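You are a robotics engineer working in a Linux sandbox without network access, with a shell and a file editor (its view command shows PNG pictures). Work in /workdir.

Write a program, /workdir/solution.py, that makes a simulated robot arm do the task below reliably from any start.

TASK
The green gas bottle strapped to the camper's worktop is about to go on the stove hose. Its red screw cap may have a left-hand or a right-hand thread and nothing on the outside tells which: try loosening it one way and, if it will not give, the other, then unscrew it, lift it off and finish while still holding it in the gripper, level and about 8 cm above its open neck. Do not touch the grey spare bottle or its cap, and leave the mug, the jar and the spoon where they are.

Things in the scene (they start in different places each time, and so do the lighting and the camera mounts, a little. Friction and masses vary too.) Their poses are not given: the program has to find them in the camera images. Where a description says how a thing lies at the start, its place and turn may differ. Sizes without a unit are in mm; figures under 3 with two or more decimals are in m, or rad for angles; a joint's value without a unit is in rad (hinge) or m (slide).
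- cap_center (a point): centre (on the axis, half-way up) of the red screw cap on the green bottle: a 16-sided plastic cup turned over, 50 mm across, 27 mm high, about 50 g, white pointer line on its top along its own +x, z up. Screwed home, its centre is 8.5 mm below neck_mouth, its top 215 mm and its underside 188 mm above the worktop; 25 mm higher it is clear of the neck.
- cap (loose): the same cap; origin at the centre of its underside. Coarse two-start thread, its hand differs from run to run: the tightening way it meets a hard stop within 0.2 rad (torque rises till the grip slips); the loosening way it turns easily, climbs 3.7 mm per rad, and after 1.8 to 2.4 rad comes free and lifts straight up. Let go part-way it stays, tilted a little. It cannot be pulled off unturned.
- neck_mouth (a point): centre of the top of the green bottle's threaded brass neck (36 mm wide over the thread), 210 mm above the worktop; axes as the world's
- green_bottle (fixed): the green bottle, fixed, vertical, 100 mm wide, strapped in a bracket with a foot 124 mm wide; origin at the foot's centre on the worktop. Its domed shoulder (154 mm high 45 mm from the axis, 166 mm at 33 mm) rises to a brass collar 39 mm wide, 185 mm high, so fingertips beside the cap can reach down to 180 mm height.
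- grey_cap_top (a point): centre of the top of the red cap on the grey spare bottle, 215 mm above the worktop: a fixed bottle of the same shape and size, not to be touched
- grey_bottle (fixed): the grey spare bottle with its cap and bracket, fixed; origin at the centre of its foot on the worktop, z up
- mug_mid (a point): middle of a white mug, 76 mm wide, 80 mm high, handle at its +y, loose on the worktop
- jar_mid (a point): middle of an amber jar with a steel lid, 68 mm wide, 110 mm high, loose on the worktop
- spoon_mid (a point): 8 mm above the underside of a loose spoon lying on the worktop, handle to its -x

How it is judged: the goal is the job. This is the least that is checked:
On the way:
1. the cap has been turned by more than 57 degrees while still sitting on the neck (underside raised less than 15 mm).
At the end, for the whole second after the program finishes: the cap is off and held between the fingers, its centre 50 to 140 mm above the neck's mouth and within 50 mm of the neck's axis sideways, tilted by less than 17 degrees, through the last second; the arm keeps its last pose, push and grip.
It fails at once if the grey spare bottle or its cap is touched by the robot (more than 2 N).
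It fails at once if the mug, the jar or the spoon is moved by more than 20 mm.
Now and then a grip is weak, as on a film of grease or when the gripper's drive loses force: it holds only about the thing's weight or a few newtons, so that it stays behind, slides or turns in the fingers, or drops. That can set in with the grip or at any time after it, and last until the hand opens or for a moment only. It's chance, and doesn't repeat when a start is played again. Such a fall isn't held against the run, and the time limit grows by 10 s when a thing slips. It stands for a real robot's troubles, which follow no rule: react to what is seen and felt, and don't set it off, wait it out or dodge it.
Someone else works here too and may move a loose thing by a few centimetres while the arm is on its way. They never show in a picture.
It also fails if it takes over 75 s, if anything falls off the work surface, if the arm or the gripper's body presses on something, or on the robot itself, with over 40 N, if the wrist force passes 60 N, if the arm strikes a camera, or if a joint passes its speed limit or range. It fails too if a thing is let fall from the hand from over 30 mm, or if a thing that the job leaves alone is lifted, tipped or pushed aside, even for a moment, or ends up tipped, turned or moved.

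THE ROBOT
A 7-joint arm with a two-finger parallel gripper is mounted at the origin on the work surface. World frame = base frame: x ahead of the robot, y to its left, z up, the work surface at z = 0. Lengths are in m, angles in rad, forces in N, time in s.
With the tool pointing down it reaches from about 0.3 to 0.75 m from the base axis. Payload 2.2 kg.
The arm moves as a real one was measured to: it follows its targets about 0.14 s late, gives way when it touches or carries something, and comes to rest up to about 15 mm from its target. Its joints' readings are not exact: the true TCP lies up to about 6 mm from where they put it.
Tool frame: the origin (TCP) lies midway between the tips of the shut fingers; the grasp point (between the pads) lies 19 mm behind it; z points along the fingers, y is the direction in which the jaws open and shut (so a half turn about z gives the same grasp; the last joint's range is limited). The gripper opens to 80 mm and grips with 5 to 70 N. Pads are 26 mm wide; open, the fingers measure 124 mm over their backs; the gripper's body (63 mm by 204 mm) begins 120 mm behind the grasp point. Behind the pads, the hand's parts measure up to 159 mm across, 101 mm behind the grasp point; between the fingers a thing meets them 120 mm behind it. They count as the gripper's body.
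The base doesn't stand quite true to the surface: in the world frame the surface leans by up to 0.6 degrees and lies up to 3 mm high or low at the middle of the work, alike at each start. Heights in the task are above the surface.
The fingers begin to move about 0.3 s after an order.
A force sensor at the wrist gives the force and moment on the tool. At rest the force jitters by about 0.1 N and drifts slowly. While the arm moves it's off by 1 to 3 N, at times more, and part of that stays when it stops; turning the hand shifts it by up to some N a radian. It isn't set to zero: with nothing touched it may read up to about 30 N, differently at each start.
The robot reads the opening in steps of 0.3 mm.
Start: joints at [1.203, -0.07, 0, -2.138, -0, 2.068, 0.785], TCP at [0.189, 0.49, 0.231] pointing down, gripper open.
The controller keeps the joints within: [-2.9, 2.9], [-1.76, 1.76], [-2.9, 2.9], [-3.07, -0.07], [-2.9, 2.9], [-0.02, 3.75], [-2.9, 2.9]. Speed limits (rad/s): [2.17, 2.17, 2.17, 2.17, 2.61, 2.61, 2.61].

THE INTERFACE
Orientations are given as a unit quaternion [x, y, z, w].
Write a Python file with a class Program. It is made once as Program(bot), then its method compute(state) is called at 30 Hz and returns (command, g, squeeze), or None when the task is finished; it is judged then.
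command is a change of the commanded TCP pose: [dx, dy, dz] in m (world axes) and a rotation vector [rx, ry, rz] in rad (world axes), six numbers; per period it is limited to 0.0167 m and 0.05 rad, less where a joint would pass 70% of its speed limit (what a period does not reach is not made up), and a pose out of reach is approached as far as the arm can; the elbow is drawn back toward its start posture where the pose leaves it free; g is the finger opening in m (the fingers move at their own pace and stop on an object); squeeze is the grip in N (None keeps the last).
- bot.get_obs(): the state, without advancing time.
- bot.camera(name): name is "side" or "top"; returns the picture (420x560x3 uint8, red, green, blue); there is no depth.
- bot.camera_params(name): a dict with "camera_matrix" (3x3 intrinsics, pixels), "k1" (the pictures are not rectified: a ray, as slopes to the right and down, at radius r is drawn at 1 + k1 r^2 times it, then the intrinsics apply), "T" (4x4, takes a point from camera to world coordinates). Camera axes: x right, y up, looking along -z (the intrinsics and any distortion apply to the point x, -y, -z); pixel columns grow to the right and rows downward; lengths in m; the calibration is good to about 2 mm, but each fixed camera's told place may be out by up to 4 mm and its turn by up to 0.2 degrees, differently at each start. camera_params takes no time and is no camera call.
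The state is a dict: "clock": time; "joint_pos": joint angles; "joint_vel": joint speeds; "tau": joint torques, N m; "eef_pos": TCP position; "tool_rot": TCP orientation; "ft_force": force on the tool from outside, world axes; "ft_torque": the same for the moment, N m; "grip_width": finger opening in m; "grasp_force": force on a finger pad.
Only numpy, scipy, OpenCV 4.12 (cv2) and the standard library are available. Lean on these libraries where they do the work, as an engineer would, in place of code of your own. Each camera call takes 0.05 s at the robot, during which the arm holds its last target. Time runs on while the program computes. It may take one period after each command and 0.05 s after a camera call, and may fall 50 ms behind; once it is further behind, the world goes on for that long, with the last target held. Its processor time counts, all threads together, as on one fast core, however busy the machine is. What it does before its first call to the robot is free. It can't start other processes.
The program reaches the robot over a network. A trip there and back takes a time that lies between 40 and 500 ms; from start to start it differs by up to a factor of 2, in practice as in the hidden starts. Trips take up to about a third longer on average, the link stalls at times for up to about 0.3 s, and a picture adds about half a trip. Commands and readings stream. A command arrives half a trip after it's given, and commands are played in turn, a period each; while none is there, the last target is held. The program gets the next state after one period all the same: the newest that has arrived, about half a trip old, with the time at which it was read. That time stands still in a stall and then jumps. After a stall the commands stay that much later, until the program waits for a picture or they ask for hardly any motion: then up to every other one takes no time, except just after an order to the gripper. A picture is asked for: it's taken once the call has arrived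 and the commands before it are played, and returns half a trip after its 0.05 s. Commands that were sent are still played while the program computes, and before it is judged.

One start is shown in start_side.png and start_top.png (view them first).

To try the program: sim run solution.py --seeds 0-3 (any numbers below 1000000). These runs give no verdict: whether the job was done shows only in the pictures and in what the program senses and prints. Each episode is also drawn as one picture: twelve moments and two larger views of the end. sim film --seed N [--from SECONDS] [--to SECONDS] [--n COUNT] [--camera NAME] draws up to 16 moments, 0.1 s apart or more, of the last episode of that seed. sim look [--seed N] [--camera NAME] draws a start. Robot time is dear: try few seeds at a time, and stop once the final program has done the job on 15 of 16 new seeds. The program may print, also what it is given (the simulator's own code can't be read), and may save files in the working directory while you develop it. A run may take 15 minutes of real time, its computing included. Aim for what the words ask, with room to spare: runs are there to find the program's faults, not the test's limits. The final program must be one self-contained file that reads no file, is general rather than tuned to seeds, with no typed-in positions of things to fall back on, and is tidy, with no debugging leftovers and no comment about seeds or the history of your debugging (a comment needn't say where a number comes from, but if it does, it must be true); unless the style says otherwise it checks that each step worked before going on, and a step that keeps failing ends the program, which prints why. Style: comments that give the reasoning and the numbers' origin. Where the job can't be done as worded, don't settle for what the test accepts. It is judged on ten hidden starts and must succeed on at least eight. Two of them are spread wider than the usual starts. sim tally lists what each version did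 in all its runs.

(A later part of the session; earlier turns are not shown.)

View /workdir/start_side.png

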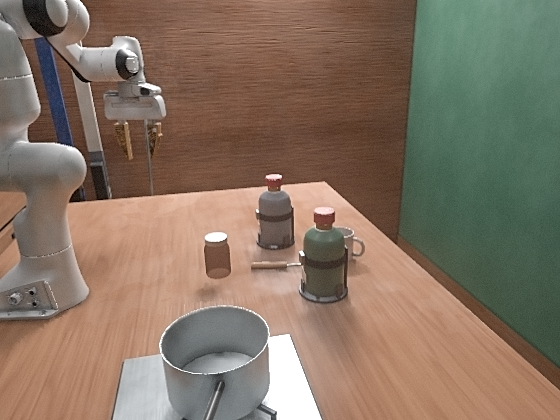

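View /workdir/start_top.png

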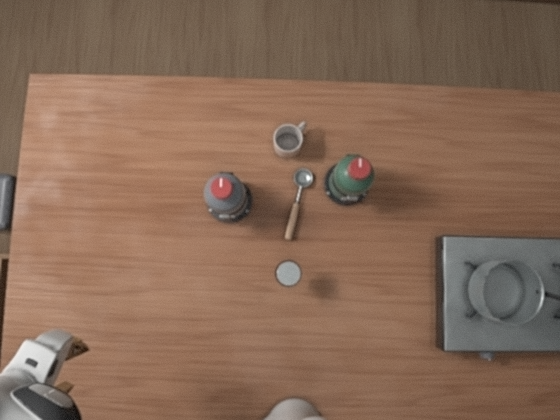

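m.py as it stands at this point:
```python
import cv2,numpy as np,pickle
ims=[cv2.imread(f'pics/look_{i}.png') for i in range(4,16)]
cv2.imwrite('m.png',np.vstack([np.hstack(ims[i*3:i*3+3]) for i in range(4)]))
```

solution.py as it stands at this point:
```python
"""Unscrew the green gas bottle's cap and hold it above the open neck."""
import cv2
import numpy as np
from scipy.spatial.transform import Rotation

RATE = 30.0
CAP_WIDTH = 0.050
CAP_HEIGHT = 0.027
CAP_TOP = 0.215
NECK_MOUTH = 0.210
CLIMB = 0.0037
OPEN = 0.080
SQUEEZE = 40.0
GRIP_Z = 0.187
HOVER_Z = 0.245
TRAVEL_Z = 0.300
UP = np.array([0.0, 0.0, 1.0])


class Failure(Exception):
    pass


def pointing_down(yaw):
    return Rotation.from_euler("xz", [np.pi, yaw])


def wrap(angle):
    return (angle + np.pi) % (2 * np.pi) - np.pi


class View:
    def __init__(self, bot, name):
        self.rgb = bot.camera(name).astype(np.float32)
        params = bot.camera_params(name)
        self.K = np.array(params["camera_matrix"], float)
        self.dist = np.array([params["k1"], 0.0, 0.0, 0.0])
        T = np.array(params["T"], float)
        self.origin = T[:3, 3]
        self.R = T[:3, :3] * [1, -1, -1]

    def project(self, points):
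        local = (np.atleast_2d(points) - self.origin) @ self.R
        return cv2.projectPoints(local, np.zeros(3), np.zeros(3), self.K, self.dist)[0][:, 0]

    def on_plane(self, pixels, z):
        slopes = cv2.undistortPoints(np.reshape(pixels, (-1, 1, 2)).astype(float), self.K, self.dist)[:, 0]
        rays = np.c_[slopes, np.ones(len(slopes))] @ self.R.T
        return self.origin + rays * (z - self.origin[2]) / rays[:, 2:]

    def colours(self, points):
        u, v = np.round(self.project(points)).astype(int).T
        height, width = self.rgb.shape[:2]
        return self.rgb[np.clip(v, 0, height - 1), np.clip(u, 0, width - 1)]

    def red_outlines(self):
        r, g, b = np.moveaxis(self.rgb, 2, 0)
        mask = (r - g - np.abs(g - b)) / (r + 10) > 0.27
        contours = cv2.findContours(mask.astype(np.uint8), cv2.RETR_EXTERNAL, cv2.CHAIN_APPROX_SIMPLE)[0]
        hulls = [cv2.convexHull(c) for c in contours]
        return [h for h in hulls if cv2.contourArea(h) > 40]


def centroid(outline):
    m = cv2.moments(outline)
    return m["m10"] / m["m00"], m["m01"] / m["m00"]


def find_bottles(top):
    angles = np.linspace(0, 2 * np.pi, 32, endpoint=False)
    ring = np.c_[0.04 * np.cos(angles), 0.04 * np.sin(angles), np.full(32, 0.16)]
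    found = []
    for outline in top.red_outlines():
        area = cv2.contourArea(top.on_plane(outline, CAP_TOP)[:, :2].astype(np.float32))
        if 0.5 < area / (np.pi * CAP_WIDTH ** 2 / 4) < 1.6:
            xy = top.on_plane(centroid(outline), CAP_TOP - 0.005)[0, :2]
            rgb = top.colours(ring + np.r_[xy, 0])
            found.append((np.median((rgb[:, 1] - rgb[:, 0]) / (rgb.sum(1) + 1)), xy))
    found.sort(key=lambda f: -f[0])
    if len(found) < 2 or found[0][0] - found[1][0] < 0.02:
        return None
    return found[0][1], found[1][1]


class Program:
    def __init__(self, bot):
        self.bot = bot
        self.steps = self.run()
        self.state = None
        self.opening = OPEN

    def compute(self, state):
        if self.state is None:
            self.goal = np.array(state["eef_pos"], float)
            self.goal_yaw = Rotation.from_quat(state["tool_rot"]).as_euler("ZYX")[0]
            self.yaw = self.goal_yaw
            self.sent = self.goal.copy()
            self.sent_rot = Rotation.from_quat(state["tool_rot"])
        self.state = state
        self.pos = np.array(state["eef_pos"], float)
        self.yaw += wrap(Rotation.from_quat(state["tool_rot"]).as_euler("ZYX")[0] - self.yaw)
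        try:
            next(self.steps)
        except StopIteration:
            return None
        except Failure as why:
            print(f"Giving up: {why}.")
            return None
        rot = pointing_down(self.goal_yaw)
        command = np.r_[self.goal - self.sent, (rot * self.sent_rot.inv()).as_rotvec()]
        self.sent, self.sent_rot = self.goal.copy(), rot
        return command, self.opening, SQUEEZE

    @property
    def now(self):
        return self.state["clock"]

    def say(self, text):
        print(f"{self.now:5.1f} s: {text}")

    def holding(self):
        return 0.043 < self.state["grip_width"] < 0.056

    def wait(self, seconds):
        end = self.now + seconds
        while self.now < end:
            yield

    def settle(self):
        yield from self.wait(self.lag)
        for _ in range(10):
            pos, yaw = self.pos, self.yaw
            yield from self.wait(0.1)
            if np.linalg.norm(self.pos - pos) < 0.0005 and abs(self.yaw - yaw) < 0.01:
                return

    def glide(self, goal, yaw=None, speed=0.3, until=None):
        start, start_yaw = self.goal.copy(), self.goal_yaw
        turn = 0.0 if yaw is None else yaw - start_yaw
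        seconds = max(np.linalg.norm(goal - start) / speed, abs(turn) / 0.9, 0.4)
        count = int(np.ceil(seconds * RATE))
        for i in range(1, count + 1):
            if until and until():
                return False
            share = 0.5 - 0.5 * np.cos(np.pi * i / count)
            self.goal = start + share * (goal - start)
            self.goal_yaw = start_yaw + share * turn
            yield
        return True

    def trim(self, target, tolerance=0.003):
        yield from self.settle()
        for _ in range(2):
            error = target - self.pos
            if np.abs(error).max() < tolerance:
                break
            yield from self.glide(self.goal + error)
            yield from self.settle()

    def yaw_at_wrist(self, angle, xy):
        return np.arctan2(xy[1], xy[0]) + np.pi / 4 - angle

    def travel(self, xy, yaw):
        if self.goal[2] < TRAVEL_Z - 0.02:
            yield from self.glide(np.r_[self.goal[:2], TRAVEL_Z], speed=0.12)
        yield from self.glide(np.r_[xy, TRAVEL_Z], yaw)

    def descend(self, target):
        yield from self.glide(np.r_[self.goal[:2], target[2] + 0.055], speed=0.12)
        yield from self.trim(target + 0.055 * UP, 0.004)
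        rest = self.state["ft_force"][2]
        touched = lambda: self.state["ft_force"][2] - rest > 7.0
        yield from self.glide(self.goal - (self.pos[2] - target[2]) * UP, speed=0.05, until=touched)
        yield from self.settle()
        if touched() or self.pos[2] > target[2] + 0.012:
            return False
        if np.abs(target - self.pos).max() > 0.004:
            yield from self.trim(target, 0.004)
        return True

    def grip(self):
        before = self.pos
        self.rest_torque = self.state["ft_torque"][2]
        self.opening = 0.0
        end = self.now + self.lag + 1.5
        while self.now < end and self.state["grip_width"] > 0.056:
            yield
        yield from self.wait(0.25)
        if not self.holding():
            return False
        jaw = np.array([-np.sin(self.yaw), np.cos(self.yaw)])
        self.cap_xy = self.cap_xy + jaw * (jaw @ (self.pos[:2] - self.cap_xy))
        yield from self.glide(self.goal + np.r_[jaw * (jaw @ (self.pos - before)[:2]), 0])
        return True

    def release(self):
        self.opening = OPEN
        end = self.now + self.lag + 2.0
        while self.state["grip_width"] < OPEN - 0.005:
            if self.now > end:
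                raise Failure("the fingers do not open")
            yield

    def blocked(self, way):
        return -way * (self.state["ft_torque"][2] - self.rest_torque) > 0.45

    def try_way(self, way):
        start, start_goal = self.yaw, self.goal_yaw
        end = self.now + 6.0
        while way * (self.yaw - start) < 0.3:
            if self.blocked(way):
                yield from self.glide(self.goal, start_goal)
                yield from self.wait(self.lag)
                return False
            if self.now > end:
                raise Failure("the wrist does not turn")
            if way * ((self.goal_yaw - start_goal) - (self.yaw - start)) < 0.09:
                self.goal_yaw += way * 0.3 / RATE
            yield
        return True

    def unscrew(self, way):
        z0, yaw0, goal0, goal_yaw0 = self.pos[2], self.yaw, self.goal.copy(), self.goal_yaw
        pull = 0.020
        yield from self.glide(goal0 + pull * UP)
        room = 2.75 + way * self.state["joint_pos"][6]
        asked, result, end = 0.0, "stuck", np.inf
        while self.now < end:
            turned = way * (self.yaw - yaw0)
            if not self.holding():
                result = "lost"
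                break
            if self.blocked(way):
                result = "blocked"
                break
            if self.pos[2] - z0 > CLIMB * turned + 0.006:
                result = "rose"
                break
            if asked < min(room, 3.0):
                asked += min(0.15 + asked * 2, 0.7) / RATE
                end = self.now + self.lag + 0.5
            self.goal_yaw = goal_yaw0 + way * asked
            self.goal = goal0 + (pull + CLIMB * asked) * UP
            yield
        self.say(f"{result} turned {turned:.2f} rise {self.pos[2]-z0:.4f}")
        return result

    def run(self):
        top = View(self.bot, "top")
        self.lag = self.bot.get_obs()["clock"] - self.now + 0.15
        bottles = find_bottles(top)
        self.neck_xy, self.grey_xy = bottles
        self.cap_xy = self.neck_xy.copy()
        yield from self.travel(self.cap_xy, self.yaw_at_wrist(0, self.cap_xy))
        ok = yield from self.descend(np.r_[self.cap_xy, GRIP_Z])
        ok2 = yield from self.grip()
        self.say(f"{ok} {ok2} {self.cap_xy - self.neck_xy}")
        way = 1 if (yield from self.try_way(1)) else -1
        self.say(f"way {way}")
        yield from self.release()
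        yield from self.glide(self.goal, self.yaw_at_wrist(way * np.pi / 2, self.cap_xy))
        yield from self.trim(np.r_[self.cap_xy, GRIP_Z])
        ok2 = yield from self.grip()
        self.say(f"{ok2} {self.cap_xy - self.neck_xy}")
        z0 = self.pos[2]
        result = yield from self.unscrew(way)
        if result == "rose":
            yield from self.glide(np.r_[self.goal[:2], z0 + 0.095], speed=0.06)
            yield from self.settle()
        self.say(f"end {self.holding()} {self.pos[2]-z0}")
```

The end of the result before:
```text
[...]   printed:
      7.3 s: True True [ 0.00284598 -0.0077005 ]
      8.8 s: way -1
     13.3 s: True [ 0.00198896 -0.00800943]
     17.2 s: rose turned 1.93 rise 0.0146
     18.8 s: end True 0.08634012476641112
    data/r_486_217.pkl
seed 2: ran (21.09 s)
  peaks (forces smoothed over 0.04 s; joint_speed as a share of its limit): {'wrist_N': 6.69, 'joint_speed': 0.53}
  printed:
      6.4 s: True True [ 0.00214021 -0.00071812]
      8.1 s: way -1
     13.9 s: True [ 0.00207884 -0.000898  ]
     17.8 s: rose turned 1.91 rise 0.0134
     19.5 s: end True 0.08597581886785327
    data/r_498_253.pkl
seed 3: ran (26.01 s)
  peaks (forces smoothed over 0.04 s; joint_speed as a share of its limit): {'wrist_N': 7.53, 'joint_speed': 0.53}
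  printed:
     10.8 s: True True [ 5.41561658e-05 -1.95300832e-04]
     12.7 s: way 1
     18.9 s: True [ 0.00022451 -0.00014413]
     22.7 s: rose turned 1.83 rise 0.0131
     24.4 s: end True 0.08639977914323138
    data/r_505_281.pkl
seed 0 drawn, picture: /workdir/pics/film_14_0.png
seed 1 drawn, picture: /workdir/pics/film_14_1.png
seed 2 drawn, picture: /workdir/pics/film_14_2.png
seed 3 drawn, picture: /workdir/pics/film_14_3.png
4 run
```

```bash
cd /workdir; python3 pl.py data/r_622_265.pkl 3; cp m.png m1.png; python3 pl.py data/r_486_217.pkl 3
```

View /workdir/m1.png

View /workdir/m.png

View /workdir/pics/film_14_1.png

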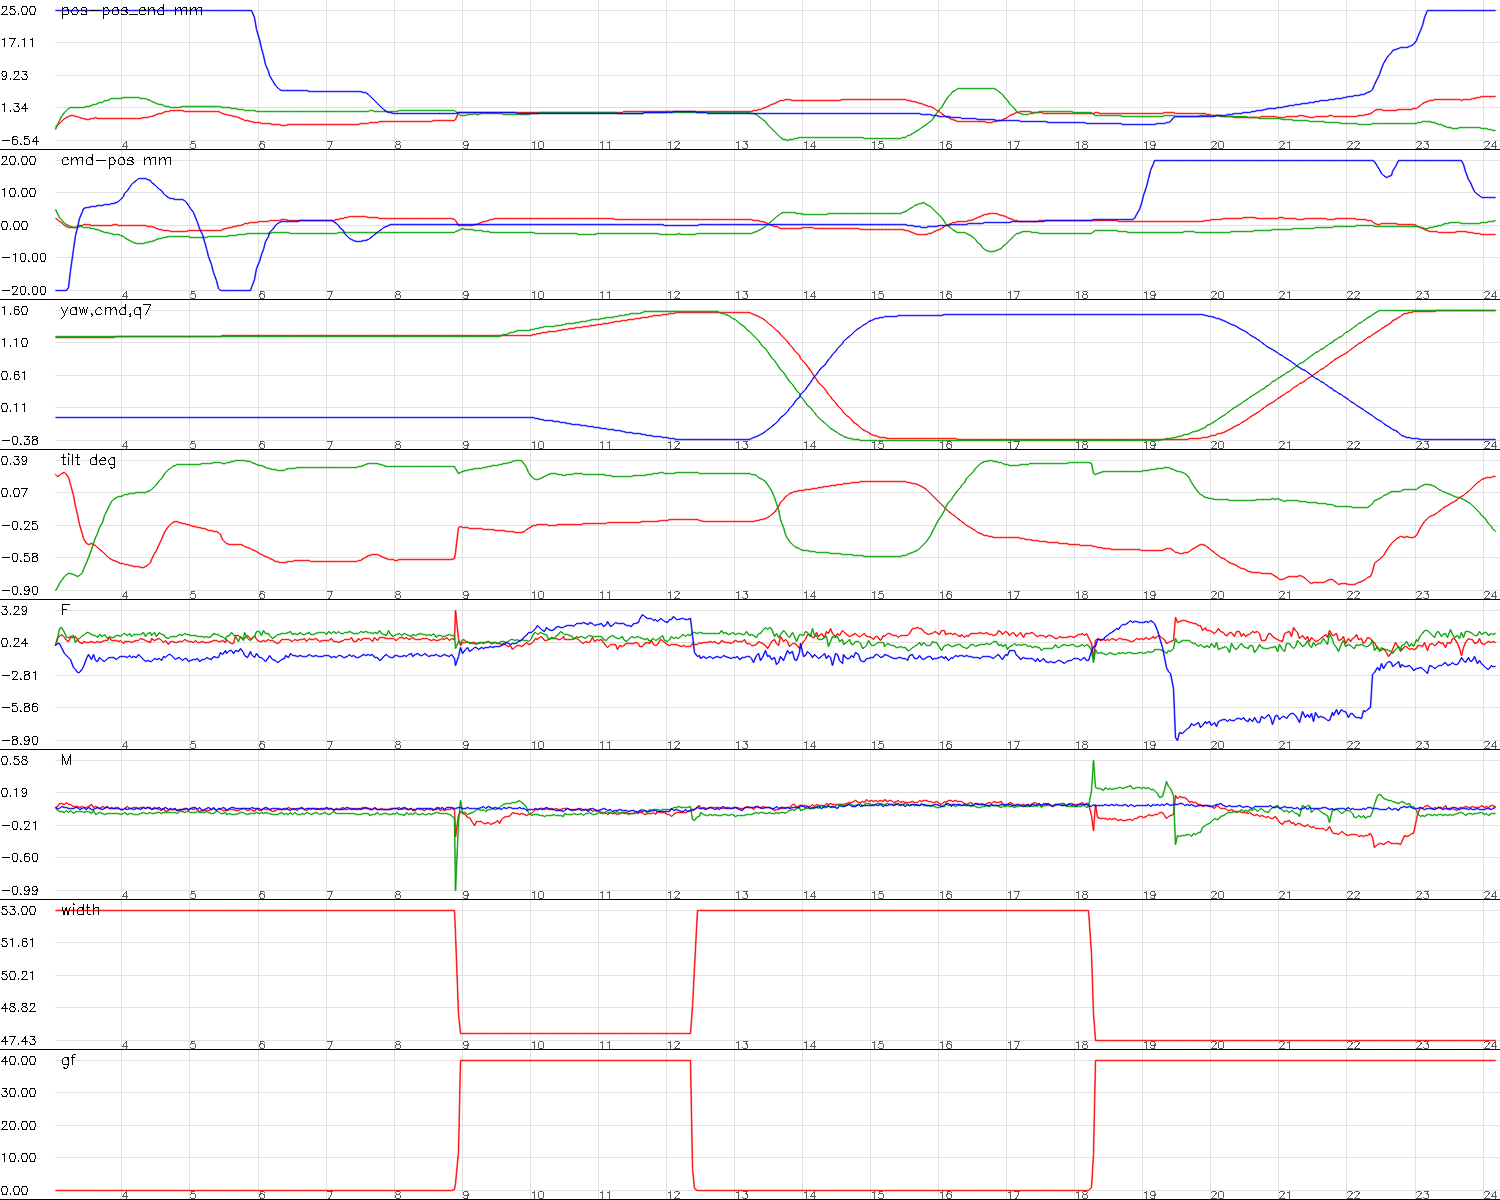

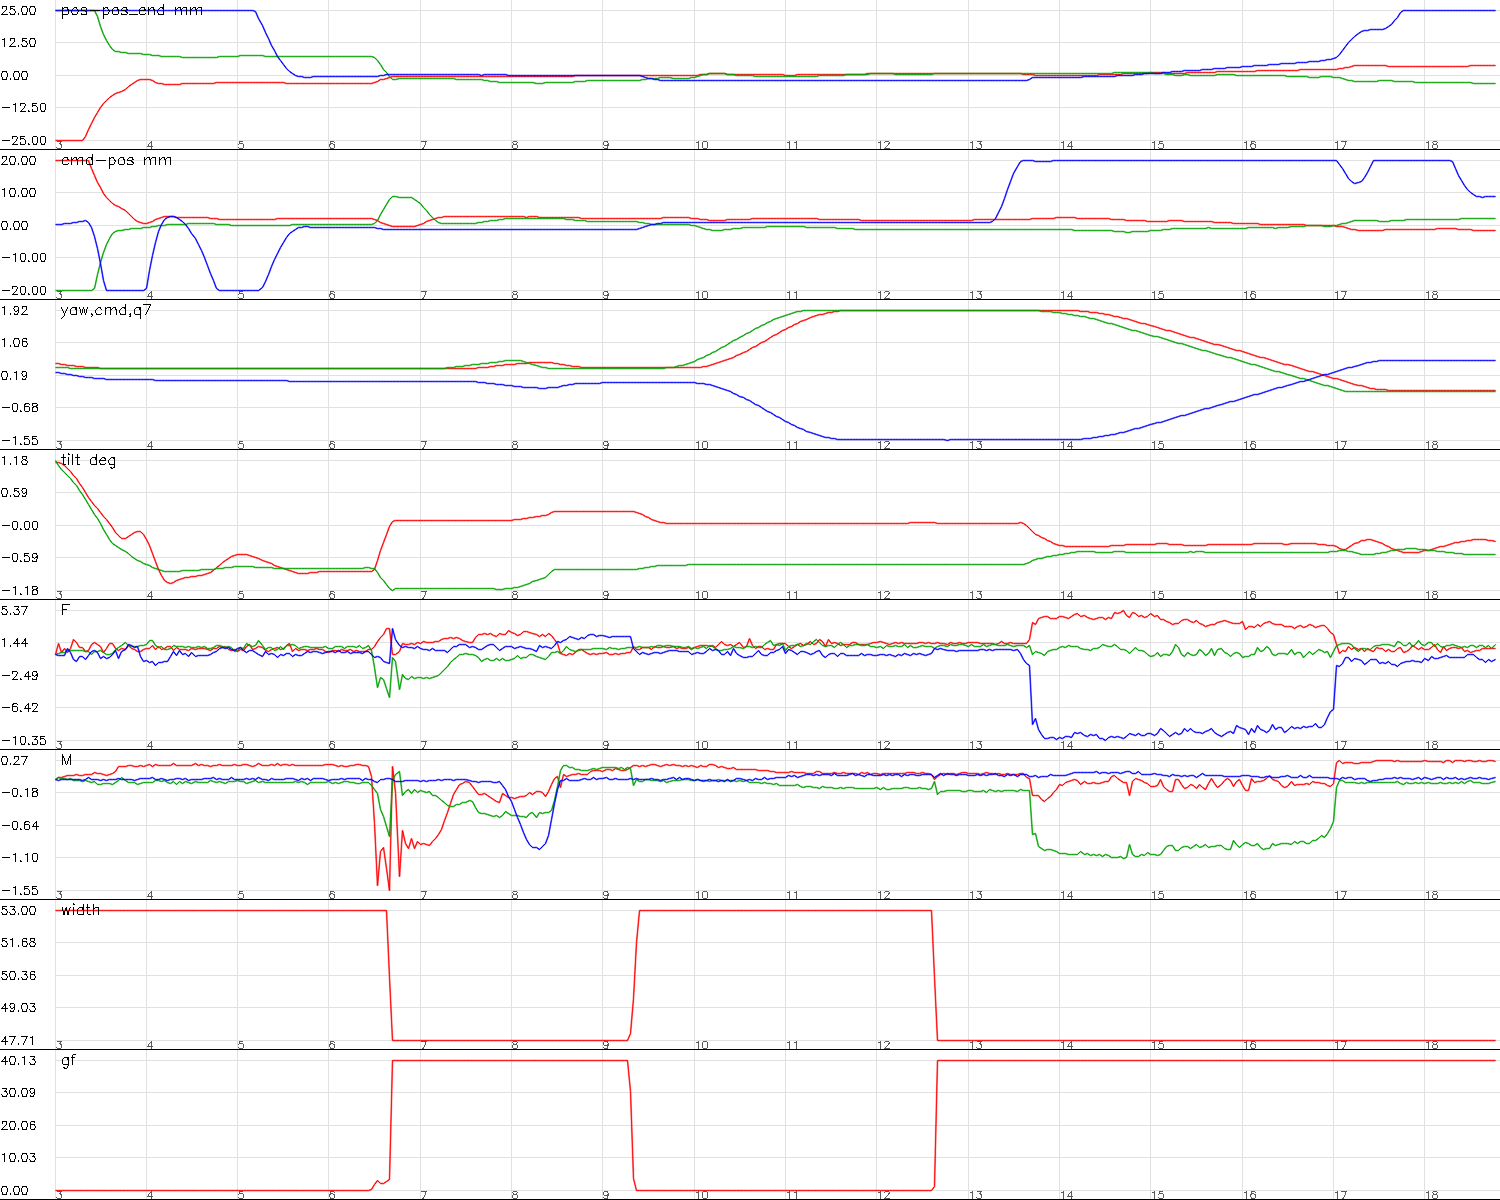

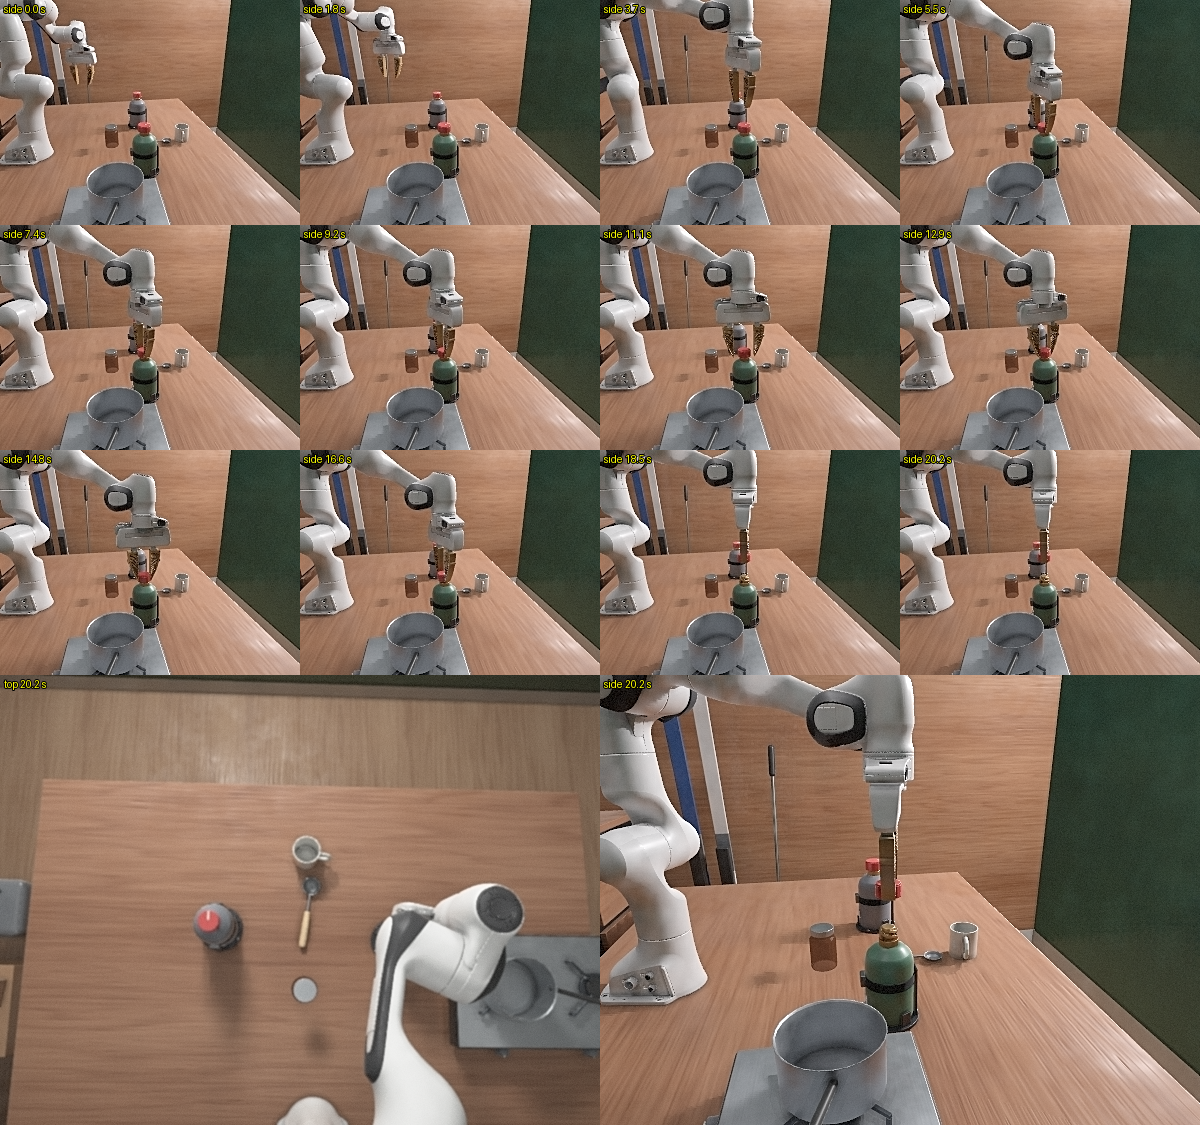

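```bash
cd /workdir; cat solution.py wrap.txt > dev.py; cat >> dev.py <<'E'
_Q=Program
class Program(_Q):
    def run(s):
        yield from _Q.run(s)
        s.opening=0.052
        yield from s.wait(1.0)
        s.opening=0.08
        yield from s.travel(np.array([.19,.49]),s.yaw_at_wrist(0,[.19,.49]))
        yield from s.settle()
        View(s.bot,'top');View(s.bot,'side')
E
sim run dev.py --seeds 4-9
```

```text
seed 4: ran (28.37 s)
  peaks (forces smoothed over 0.04 s; joint_speed as a share of its limit): {'wrist_N': 9.07, 'joint_speed': 0.51}
  printed:
     10.5 s: True True [ 0.00396446 -0.00199045]
     12.6 s: way -1
     17.2 s: True [ 0.00336023 -0.00311137]
     21.1 s: rose turned 1.92 rise 0.0141
     22.8 s: end True 0.08629276459787666
    data/r_610_194.pkl
seed 5: ran (26.44 s)
  peaks (forces smoothed over 0.04 s; joint_speed as a share of its limit): {'wrist_N': 10.6, 'joint_speed': 0.52}
  printed:
      7.4 s: True True [ 0.00131123 -0.00270862]
      9.1 s: way 1
     14.3 s: True [ 0.00058863 -0.00307489]
     18.3 s: rose turned 1.87 rise 0.0137
     20.0 s: end True 0.08636112907479826
    data/r_432_147.pkl
seed 6: ran (26.52 s)
  peaks (forces smoothed over 0.04 s; joint_speed as a share of its limit): {'wrist_N': 8.57, 'joint_speed': 0.53}
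  printed:
      6.7 s: True True [ 0.00269045 -0.00158005]
      8.4 s: way -1
     14.1 s: True [ 0.00287091 -0.00127085]
     18.3 s: rose turned 1.97 rise 0.0139
     20.2 s: end True 0.0859100626942183
    data/r_480_128.pkl
seed 7: ran (26.77 s)
  peaks (forces smoothed over 0.04 s; joint_speed as a share of its limit): {'wrist_N': 10.56, 'joint_speed': 0.52}
  printed:
      7.7 s: True True [ 0.00035623 -0.00108561]
      9.1 s: way 1
     14.3 s: True [ 5.07936002e-05 -1.19232957e-03]
     18.1 s: rose turned 1.72 rise 0.0124
     20.0 s: end True 0.08664541284386265
    data/r_396_198.pkl
seed 8: ran (29.15 s)
  peaks (forces smoothed over 0.04 s; joint_speed as a share of its limit): {'wrist_N': 7.14, 'joint_speed': 0.52}
  printed:
      8.8 s: True True [ 0.00328665 -0.00061698]
     11.0 s: way 1
     18.2 s: True [0.00356521 0.00087605]
     22.1 s: rose turned 1.86 rise 0.0137
     23.8 s: end True 0.0864287136927851
    data/r_536_361.pkl
seed 9: ran (28.97 s)
  peaks (forces smoothed over 0.04 s; joint_speed as a share of its limit): {'wrist_N': 12.44, 'joint_speed': 0.53}
  printed:
      8.5 s: True True [ 0.00173452 -0.0044905 ]
     10.4 s: way -1
     16.2 s: True [-0.00151452 -0.00573318]
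     20.1 s: rose turned 1.83 rise 0.0136
     21.8 s: end True 0.0863755820487494
    data/r_453_196.pkl
seed 4 drawn, picture: /workdir/pics/film_20_4.png
seed 5 drawn, picture: /workdir/pics/film_20_5.png
seed 6 drawn, picture: /workdir/pics/film_20_6.png
seed 7 drawn, picture: /workdir/pics/film_20_7.png
seed 8 drawn, picture: /workdir/pics/film_20_8.png
seed 9 drawn, picture: /workdir/pics/film_20_9.png
6 run
```

```bash
cd /workdir; cat > ends.py <<'E'
import cv2,sys,numpy as np
ims=[cv2.imread(f)[675:] for f in sys.argv[1:]]
ims=[cv2.resize(i,None,fx=.8,fy=.8,interpolation=cv2.INTER_AREA) for i in ims]
if len(ims)%2: ims.append(ims[0]*0)
cv2.imwrite('m.png',np.vstack([np.hstack(ims[i:i+2]) for i in range(0,len(ims),2)]))
E
python3 ends.py pics/film_20_*.png
```

View /workdir/m.png

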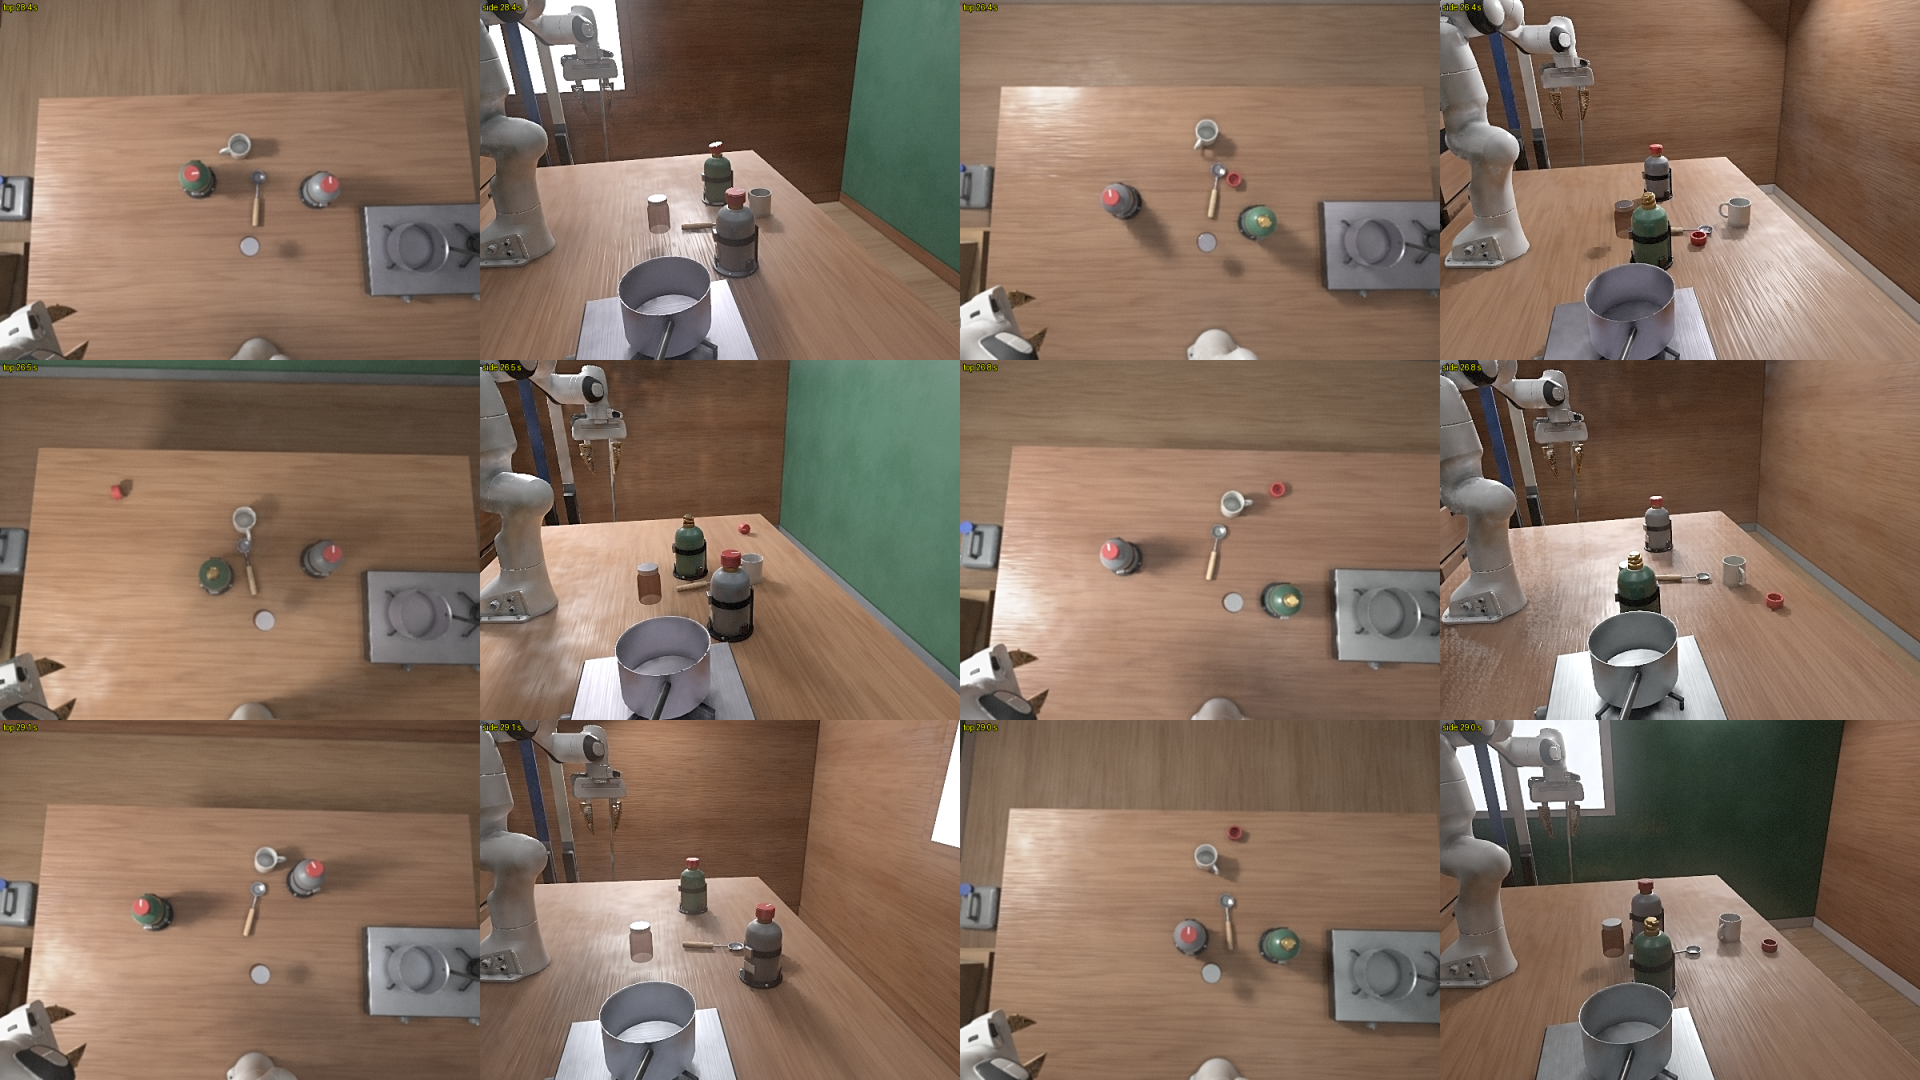

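```bash
cd /workdir; cat > solution.py <<'E'
"""Unscrew the green gas bottle's cap and hold it level above the open neck.

The top camera finds the two red caps and tells the green bottle from the grey.
The rest is done by feel, with the tool pointing down:

1. Grip the cap and try it anticlockwise. The wrist torque tells the thread's hand.
2. Grip again a quarter turn back. The arm is soft, so each grip pulls it onto the
   cap's axis along the jaws: two grips at right angles centre the hand, and the
   wrist is wound up far enough to unscrew in one stroke.
3. Turn while pulling gently upward, until the hand rises faster than the thread.
4. Lift clear, check that the cap came along, and go up to the final height.

A cap that slips is gripped afresh on the neck. One that has fallen off the bottle
is not fetched: the program says so and ends.

Lengths are in m, angles in rad, forces in N. A "way" is +1 for anticlockwise seen
from above and -1 for clockwise.
"""
import cv2
import numpy as np
from scipy.spatial.transform import Rotation

RATE = 30.0  # calls of compute() per second
UP = np.array([0.0, 0.0, 1.0])

# From the task's description.
CAP_WIDTH = 0.050
CAP_TOP = 0.215
CLIMB = 0.0037  # per rad of loosening
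CLEAR_RISE = 0.025  # this far above home the cap is clear of the neck
OPEN = 0.080

# Fingertip heights. GRIP_Z is level with the cap's underside (188 mm), which leaves
# 7 mm for the arm's error above the lowest the tips may go. The cap's centre is then
# about 15 mm above the tips, so HOLD_Z puts it 85 mm above the mouth (210 mm).
GRIP_Z = 0.187
HOVER_Z = 0.242  # 27 mm over the cap's top
TRAVEL_Z = 0.300  # 85 mm over both caps, the tallest things on the way
HOLD_Z = 0.280

# A gripped cap was measured to read about 48 mm; the neck and collar are 36 and 39 mm.
HELD_WIDTHS = (0.043, 0.056)
SQUEEZE = 40.0  # ample for the pull and the stop's torque; the gripper can give 70

# Loosening was measured at about 0.1 N m, and the hard stop at 1 N m and more.
STOP_TORQUE = 0.45
TRY_ANGLE = 0.3  # the stop comes within 0.2 rad
LEAST_TO_FREE = 1.6  # the cap comes free after 1.8 rad at the earliest ...
STROKE = 3.0  # ... and 2.4 at the latest, plus up to 0.2 from the stop, plus margin
WRIST_RANGE = 2.75  # the last joint's limit is 2.9

# The force reading shifts as the hand turns, so the pull is set by position instead:
# the target is held this far above the hand. The arm's own friction was measured to
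# take up about 9 mm of it, and the rest pulls with roughly 10 N.
PULL = 0.024

ATTEMPTS = 5  # strokes at the cap; more would not fit into the time limit


class Failure(Exception):
    """A step kept failing, or cannot be put right; the text says why."""


def heading(quaternion):
    return Rotation.from_quat(quaternion).as_euler("ZYX")[0]


def yaw_for_wrist(angle, xy):
    """Tool yaw that puts the last joint at `angle` when the tool points down at xy.

    The first joint follows the bearing of xy, and the start pose shows the hand in
    line with the arm when the last joint is at pi/4.
    """
    return np.arctan2(xy[1], xy[0]) + np.pi / 4 - angle


class View:
    """One picture with its calibration."""

    def __init__(self, bot, name):
        self.rgb = bot.camera(name).astype(np.float32)
        params = bot.camera_params(name)
        self.matrix = np.array(params["camera_matrix"], float)
        self.distortion = np.array([params["k1"], 0.0, 0.0, 0.0])
        pose = np.array(params["T"], float)
        self.origin = pose[:3, 3]
        self.axes = pose[:3, :3] * [1, -1, -1]  # OpenCV's: y down, looking along +z

    def on_plane(self, pixels, z):
        """World x, y at which the pixels' rays meet the level plane at height z."""
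        pixels = np.reshape(pixels, (-1, 1, 2)).astype(float)
        slopes = cv2.undistortPoints(pixels, self.matrix, self.distortion)[:, 0]
        rays = np.c_[slopes, np.ones(len(slopes))] @ self.axes.T
        return (self.origin + rays * (z - self.origin[2]) / rays[:, 2:])[:, :2]

    def colours(self, points):
        """Colours seen at world points."""
        local = (points - self.origin) @ self.axes
        pixels = cv2.projectPoints(local, np.zeros(3), np.zeros(3), self.matrix, self.distortion)[0]
        height, width = self.rgb.shape[:2]
        u, v = np.clip(np.round(pixels[:, 0]), 0, [width - 1, height - 1]).astype(int).T
        return self.rgb[v, u]


def find_caps(top, threshold):
    """World x, y of each red, round, cap-sized patch within the arm's range."""
    # Wood is reddish too, but has more green than blue; the caps have as much of each.
    r, g, b = np.moveaxis(top.rgb, 2, 0)
    red = (r - g - np.abs(g - b)) / (r + 10) > threshold
    caps = []
    for contour in cv2.findContours(red.astype(np.uint8), cv2.RETR_EXTERNAL, cv2.CHAIN_APPROX_SIMPLE)[0]:
        # The hull closes the notch cut by the white pointer. The outline includes some
        # of the cap's side, so it is placed a little below the top.
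        outline = top.on_plane(cv2.convexHull(contour), CAP_TOP - 0.005).astype(np.float32)
        moments = cv2.moments(outline)
        area = moments["m00"]
        if not 0.5 < area / (np.pi * CAP_WIDTH**2 / 4) < 1.6:
            continue
        roundness = area / (np.pi * cv2.minEnclosingCircle(outline)[1] ** 2)
        xy = np.array([moments["m10"], moments["m01"]]) / area
        if roundness > 0.6 and 0.25 < np.linalg.norm(xy) < 0.85:
            caps.append(xy)
    return caps


def greenness(top, xy):
    """Excess of green over red on the shoulder under a cap (40 mm out, 160 mm high)."""
    angles = np.linspace(0, 2 * np.pi, 32, endpoint=False)
    ring = np.c_[xy[0] + 0.04 * np.cos(angles), xy[1] + 0.04 * np.sin(angles), np.full(32, 0.16)]
    rgb = top.colours(ring)
    return np.median((rgb[:, 1] - rgb[:, 0]) / (rgb.sum(axis=1) + 1))


def find_green_cap(top):
    """World x, y of the green bottle's cap, or None if the picture leaves doubt."""
    # Redness was measured at about 0.44 on the caps and up to 0.11 on the wood. Midway
    # is tried first; the other thresholds allow for glare and for a colour cast.
    for threshold in (0.27, 0.18, 0.35):
        caps = find_caps(top, threshold)
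        if len(caps) < 2:
            continue
        # Comparing the bottles cancels the light's colour. They differ by about 0.06.
        scores = np.array([greenness(top, xy) for xy in caps])
        second, best = np.argsort(scores)[-2:]
        if scores[best] - scores[second] > 0.02:
            return caps[best]
    return None


class Program:
    """The steps are generators: they set the targets and yield once per period."""

    def __init__(self, bot):
        self.bot = bot
        self.steps = self.run()
        self.state = None
        self.pos = self.yaw = None  # as read; yaw is not wrapped
        self.goal = self.goal_yaw = None  # as wanted
        self.sent = self.sent_rot = None  # as commanded so far
        self.opening = OPEN
        self.lag = None  # time from an order to the reading that shows it
        self.cap_xy = None  # the neck's axis: first as seen, then as felt
        self.rest_torque = 0.0  # the wrist's reading with nothing gripped
        self.turned = 0.0  # all turning so far: the cap cannot be looser than this

    def compute(self, state):
        self.pos = np.array(state["eef_pos"], float)
        yaw = heading(state["tool_rot"])
        if self.state is None:
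            self.goal = self.sent = self.pos
            self.goal_yaw = self.yaw = yaw
            self.sent_rot = Rotation.from_quat(state["tool_rot"])
        self.state = state
        self.yaw = np.unwrap([self.yaw, yaw])[1]
        try:
            next(self.steps)
        except StopIteration:
            return None
        except Failure as why:
            self.report(f"giving up: {why}")
            return None
        rot = Rotation.from_euler("xz", [np.pi, self.goal_yaw])
        command = np.r_[self.goal - self.sent, (rot * self.sent_rot.inv()).as_rotvec()]
        self.sent, self.sent_rot = self.goal, rot
        return command, self.opening, SQUEEZE

    # ---- Sensing

    @property
    def now(self):
        return self.state["clock"]

    def report(self, text):
        print(f"{self.now:5.1f} s: {text}")

    def holding(self):
        return HELD_WIDTHS[0] < self.state["grip_width"] < HELD_WIDTHS[1]

    def firm(self):
        return self.holding() and self.state["grasp_force"] > SQUEEZE / 2

    def blocked(self, way):
        return -way * (self.state["ft_torque"][2] - self.rest_torque) > STOP_TORQUE

    # ---- Moving

    def wait(self, seconds):
        """Wait by the readings' clock, which stands still while the link stalls."""
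        end = self.now + seconds
        while self.now < end:
            yield

    def settle(self):
        """Wait until the orders given have been played and the hand is still."""
        yield from self.wait(self.lag)
        for _ in range(10):
            pos, yaw = self.pos, self.yaw
            yield from self.wait(0.1)
            if np.linalg.norm(self.pos - pos) < 0.0005 and abs(self.yaw - yaw) < 0.01:
                return

    def glide(self, goal, yaw=None, speed=0.3, until=None):
        """Ease the target along a line, at a mean of `speed` and 0.9 rad/s at most.

        The peaks are 1.57 times that, inside the limits per period (0.5 m/s, 1.5 rad/s),
        so that no part of a command is cut off.
        """
        start, start_yaw = self.goal, self.goal_yaw
        turn = 0.0 if yaw is None else yaw - start_yaw
        seconds = max(np.linalg.norm(goal - start) / speed, abs(turn) / 0.9, 0.4)
        count = int(np.ceil(seconds * RATE))
        for i in range(1, count + 1):
            if until is not None and until():
                return
            share = 0.5 - 0.5 * np.cos(np.pi * i / count)
            self.goal = start + share * (goal - start)
            self.goal_yaw = start_yaw + share * turn
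            yield

    def trim(self, target):
        """Take up the arm's resting error. Its joints stick, so a full step overshoots."""
        yield from self.settle()
        for _ in range(3):
            error = target - self.pos
            if np.abs(error).max() < 0.004:
                return
            yield from self.glide(self.goal + 0.7 * error)
            yield from self.settle()

    def descend(self, z, wrist):
        """Lower the open fingers round the cap from above; False if they land on it."""
        yield from self.glide(np.r_[self.goal[:2], TRAVEL_Z], speed=0.12)
        yield from self.release()
        yield from self.glide(np.r_[self.cap_xy, TRAVEL_Z], yaw_for_wrist(wrist, self.cap_xy))
        hover = np.r_[self.cap_xy, z + HOVER_Z - GRIP_Z]
        yield from self.glide(hover, speed=0.12)
        yield from self.trim(hover)
        rest = self.state["ft_force"][2]

        def touched():
            return self.state["ft_force"][2] - rest > 7.0  # motion alone gives up to 3 N

        yield from self.glide(self.goal + (z - self.pos[2]) * UP, speed=0.05, until=touched)
        yield from self.settle()
        # A finger on the cap stops the hand 28 mm short; friction, less than half that.
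        if touched() or self.pos[2] > z + 0.015:
            return False
        yield from self.trim(np.r_[self.cap_xy, z])
        return True

    # ---- Gripping

    def grip(self):
        """Shut the fingers on the cap and learn where it is along the jaws."""
        before = self.pos
        self.rest_torque = self.state["ft_torque"][2]
        self.opening = 0.0
        end = self.now + self.lag + 1.5
        while self.state["grip_width"] > HELD_WIDTHS[1] and self.now < end:
            yield
        yield from self.wait(0.25)
        if not self.holding():
            yield from self.release()
            raise Failure("the fingers find no cap on the neck")
        # The target follows the hand, so that the arm does not lean on the thread.
        jaw = np.array([-np.sin(self.yaw), np.cos(self.yaw)])
        self.cap_xy = self.cap_xy + jaw * (jaw @ (self.pos[:2] - self.cap_xy))
        yield from self.glide(self.goal + np.r_[jaw * (jaw @ (self.pos - before)[:2]), 0.0])

    def release(self):
        self.opening = OPEN
        end = self.now + self.lag + 2.0
        while self.state["grip_width"] < OPEN - 0.005:
            if self.now > end:
                raise Failure("the fingers do not open")
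            yield

    def grip_from_above(self, z):
        """Come down on the cap and grip it. Returns the wrist angle that was used."""
        # The jaws leave 15 mm each side. If a finger lands on the cap all the same,
        # turning the hand moves part of the error along the pads, where it does no harm.
        for wrist in (0.0, np.pi / 4, -np.pi / 4):
            if (yield from self.descend(z, wrist)):
                yield from self.grip()
                return wrist
            self.report("a finger landed on the cap")
        yield from self.glide(np.r_[self.goal[:2], TRAVEL_Z], speed=0.12)
        raise Failure("the fingers do not get down beside the cap")

    def regrip(self, z, wrist):
        """Let go, turn the open hand round the cap, and grip again."""
        yield from self.release()
        yield from self.glide(self.goal, yaw_for_wrist(wrist, self.cap_xy))
        yield from self.trim(np.r_[self.cap_xy, z])
        yield from self.grip()

    # ---- The job

    def locate(self):
        for _ in range(3):
            asked = self.bot.get_obs()["clock"]
            top = View(self.bot, "top")
            # A picture takes at least a trip over the link; the arm follows 0.14 s later.
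            self.lag = self.bot.get_obs()["clock"] - asked + 0.2
            self.cap_xy = find_green_cap(top)
            if self.cap_xy is not None:
                return
            yield
        raise Failure("the top camera does not show two capped bottles, one of them green")

    def gives(self, way):
        """Try the gripped cap one way: True if it turns, False if it meets the stop."""
        start, start_goal = self.yaw, self.goal_yaw
        end = self.now + 8.0
        while way * (self.yaw - start) < TRY_ANGLE:
            if self.blocked(way):
                yield from self.glide(self.goal, start_goal)
                return False
            if self.now > end:
                raise Failure("the wrist does not turn")
            # The wrist yields about 20 N m per rad. Limiting the target's lead limits
            # the torque on the stop, however late the readings come.
            if way * ((self.goal_yaw - start_goal) - (self.yaw - start)) < 0.09:
                self.goal_yaw += way * 0.3 / RATE
            yield
        self.turned += way * (self.goal_yaw - start_goal)
        return True

    def unscrew(self, way):
        """Pull and turn until the hand rises or the stroke ends; False at a hard stop."""
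        z, yaw, goal, goal_yaw = self.pos[2], self.yaw, self.goal + PULL * UP, self.goal_yaw
        stroke = min(STROKE, WRIST_RANGE + way * self.state["joint_pos"][6])
        yield from self.glide(goal)
        asked, turned, end = 0.0, 0.0, np.inf
        while self.now < end and self.holding():
            turned = way * (self.yaw - yaw)
            if self.blocked(way):
                self.turned += turned
                yield from self.glide(self.goal, self.yaw - way * 0.1)
                return False
            if self.pos[2] - z > CLIMB * turned + 0.006:  # the thread's play is 2 mm or so
                break
            if asked < stroke:
                # Start slowly, as the stop may yet be ahead if the trial grip slipped.
                asked += min(0.15 + 1.5 * asked, 0.7) / RATE
                end = self.now + self.lag + 0.5
            self.goal_yaw = goal_yaw + way * asked
            self.goal = goal + CLIMB * asked * UP
            yield
        self.turned += turned
        return True

    def lift(self, seat_z):
        """Lift the cap from where it was gripped; True if it ends up firmly held there."""
        # A short step first, so that a cap still in its thread is not pulled at hard.
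        yield from self.glide(self.goal + 0.020 * UP)
        end = self.now + self.lag + 0.7
        while self.pos[2] < seat_z + CLEAR_RISE + 0.003:
            if self.now > end or not self.firm():
                return False
            yield
        # Straight up the neck's axis. Rising, the arm rests about 9 mm short.
        sideways = self.cap_xy - self.pos[:2]
        yield from self.glide(np.r_[self.goal[:2] + sideways, HOLD_Z + 0.009], speed=0.06,
                              until=lambda: not self.holding())
        yield from self.settle()
        return self.firm() and abs(self.pos[2] - HOLD_Z) < 0.020

    def run(self):
        yield from self.locate()
        z = GRIP_Z
        wrist = yield from self.grip_from_above(z)
        way = 1 if (yield from self.gives(1)) else -1
        for _ in range(ATTEMPTS):
            # The last joint counts against the tool's yaw: this winds it up for `way`.
            yield from self.regrip(z, wrist + way * np.pi / 2)
            seat_z, seat_goal = self.pos[2], self.goal
            if not (yield from self.unscrew(way)):
                self.report("the cap meets its stop this way: turning it the other way")
                way = -way
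            elif self.turned < LEAST_TO_FREE or not self.firm():
                self.report("the fingers slipped on the cap")
            elif (yield from self.lift(seat_z)):
                self.report(f"holding the cap above the neck ({'right' if way > 0 else 'left'}-hand thread)")
                return
            else:
                self.report("the cap did not come up firmly in the fingers")

            # Grip as much higher as the cap may have climbed, up to the thread's end.
            climb = CLIMB * min(self.turned, 2.0)
            z = GRIP_Z + climb
            if self.holding():
                # Set the cap back on the neck and take off the pull before letting go.
                yield from self.glide(np.r_[seat_goal[:2], seat_goal[2] + z - seat_z], speed=0.05)
                yield from self.settle()
            if not self.holding():
                wrist = yield from self.grip_from_above(z)
        raise Failure(f"the cap is not off after {ATTEMPTS} attempts")
E
sed -i 's/abs(s.neck_xy\[0\])\*1e3,abs(s.neck_xy\[1\])\*1e3/abs(s.cap_xy[0])*1e3,abs(s.cap_xy[1])*1e3/' wrap.txt
cat solution.py wrap.txt > dev.py; sim run dev.py --seeds 10-15
for s in $(seq 100 159); do sim look --seed $s --camera top >/dev/null; done
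cat > pv.py <<'E'
import solution as S,pickle,cv2,numpy as np,time
d=pickle.load(open('data/c0.pkl','rb'))
class B:
    def camera(s,n): return s.im
    def camera_params(s,n): return d['top_p']
b=B();M=[]
for i in range(100,160):
    b.im=cv2.imread(f'pics/look_{i}.png')[...,::-1];v=S.View(b,'top');t=time.time()
    g=S.find_green_cap(v);t=time.time()-t
    sc=sorted(S.greenness(v,x) for x in S.find_caps(v,.27))
    M.append(sc+[t]);n=[len(S.find_caps(v,t)) for t in(.18,.27,.35)]
    if n!=[2,2,2] or g is None: print(i,n,g)
M=np.array(M);print(M.min(0),M.max(0),(M[:,1]-M[:,0]).min(),np.median(M[:,1]-M[:,0]))
E
python3 pv.py
```

```text
seed 10: stopped at 0.39 s: the program stopped with an error, or used up its computing time (0.39 s)
  peaks (forces smoothed over 0.04 s; joint_speed as a share of its limit): {'wrist_N': 0.02, 'joint_speed': 0.0}
  printed:
    Traceback (most recent call last):
      File "/workdir/dev.py", line 425, in compute
        r=_P.compute(s,st)
      File "/workdir/dev.py", line 176, in compute
        next(self.steps)
        ~~~~^^^^^^^^^^^^
      File "/workdir/dev.py", line 390, in run
        yield from self.locate()
      File "/workdir/dev.py", line 322, in locate
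        top = View(self.bot, "top")
      File "/workdir/dev.py", line 434, in _ni
        _vi(s,bot,name); _IMS.append((name,s.rgb.astype(np.uint8),s.K,s.dist,s.origin,s.R))
                                                                  ^^^
    AttributeError: 'View' object has no attribute 'K'
seed 11: stopped at 0.44 s: the program stopped with an error, or used up its computing time (0.44 s)
  peaks (forces smoothed over 0.04 s; joint_speed as a share of its limit): {'wrist_N': 0.02, 'joint_speed': 0.0}
  printed:
    Traceback (most recent call last):
      File "/workdir/dev.py", line 425, in compute
        r=_P.compute(s,st)
      File "/workdir/dev.py", line 176, in compute
        next(self.steps)
        ~~~~^^^^^^^^^^^^
      File "/workdir/dev.py", line 390, in run
        yield from self.locate()
      File "/workdir/dev.py", line 322, in locate
        top = View(self.bot, "top")
      File "/workdir/dev.py", line 434, in _ni
        _vi(s,bot,name); _IMS.append((name,s.rgb.astype(np.uint8),s.K,s.dist,s.origin,s.R))
                                                                  ^^^
    AttributeError: 'View' object has no attribute 'K'
seed 12: stopped at 0.29 s: the program stopped with an error, or used up its computing time (0.29 s)
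  peaks (forces smoothed over 0.04 s; joint_speed as a share of its limit): {'wrist_N': 0.02, 'joint_speed': 0.0}
  printed:
    Traceback (most recent call last):
      File "/workdir/dev.py", line 425, in compute
        r=_P.compute(s,st)
      File "/workdir/dev.py", line 176, in compute
        next(self.steps)
        ~~~~^^^^^^^^^^^^
      File "/workdir/dev.py", line 390, in run
        yield from self.locate()
      File "/workdir/dev.py", line 322, in locate
        top = View(self.bot, "top")
      File "/workdir/dev.py", line 434, in _ni
        _vi(s,bot,name); _IMS.append((name,s.rgb.astype(np.uint8),s.K,s.dist,s.origin,s.R))
                                                                  ^^^
    AttributeError: 'View' object has no attribute 'K'
seed 13: stopped at 0.46 s: the program stopped with an error, or used up its computing time (0.46 s)
  peaks (forces smoothed over 0.04 s; joint_speed as a share of its limit): {'wrist_N': 0.02, 'joint_speed': 0.0}
  printed:
    Traceback (most recent call last):
      File "/workdir/dev.py", line 425, in compute
        r=_P.compute(s,st)
      File "/workdir/dev.py", line 176, in compute
        next(self.steps)
        ~~~~^^^^^^^^^^^^
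      File "/workdir/dev.py", line 390, in run
        yield from self.locate()
      File "/workdir/dev.py", line 322, in locate
        top = View(self.bot, "top")
      File "/workdir/dev.py", line 434, in _ni
        _vi(s,bot,name); _IMS.append((name,s.rgb.astype(np.uint8),s.K,s.dist,s.origin,s.R))
                                                                  ^^^
    AttributeError: 'View' object has no attribute 'K'
seed 14: stopped at 0.38 s: the program stopped with an error, or used up its computing time (0.38 s)
  peaks (forces smoothed over 0.04 s; joint_speed as a share of its limit): {'wrist_N': 0.02, 'joint_speed': 0.0}
  printed:
    Traceback (most recent call last):
      File "/workdir/dev.py", line 425, in compute
        r=_P.compute(s,st)
      File "/workdir/dev.py", line 176, in compute
        next(self.steps)
        ~~~~^^^^^^^^^^^^
      File "/workdir/dev.py", line 390, in run
        yield from self.locate()
      File "/workdir/dev.py", line 322, in locate
        top = View(self.bot, "top")
      File "/workdir/dev.py", line 434, in _ni
        _vi(s,bot,name); _IMS.append((name,s.rgb.astype(np.uint8),s.K,s.dist,s.origin,s.R))
                                                                  ^^^
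    AttributeError: 'View' object has no attribute 'K'
seed 15: stopped at 0.33 s: the program stopped with an error, or used up its computing time (0.33 s)
  peaks (forces smoothed over 0.04 s; joint_speed as a share of its limit): {'wrist_N': 0.02, 'joint_speed': 0.0}
  printed:
    Traceback (most recent call last):
      File "/workdir/dev.py", line 425, in compute
        r=_P.compute(s,st)
      File "/workdir/dev.py", line 176, in compute
        next(self.steps)
        ~~~~^^^^^^^^^^^^
      File "/workdir/dev.py", line 390, in run
        yield from self.locate()
      File "/workdir/dev.py", line 322, in locate
        top = View(self.bot, "top")
      File "/workdir/dev.py", line 434, in _ni
        _vi(s,bot,name); _IMS.append((name,s.rgb.astype(np.uint8),s.K,s.dist,s.origin,s.R))
                                                                  ^^^
    AttributeError: 'View' object has no attribute 'K'
6 run
[ WARN:0@0.267] global loadsave.cpp:275 findDecoder imread_('pics/look_100.png'): can't open/read file: check file path/integrity
Traceback (most recent call last):
  File "/workdir/pv.py", line 8, in <module>
    b.im=cv2.imread(f'pics/look_{i}.png')[...,::-1];v=S.View(b,'top');t=time.time()
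         ~~~~~~~~~~~~~~~~~~~~~~~~~~~~~~~~^^^^^^^^^^
TypeError: 'NoneType' object is not subscriptable
```

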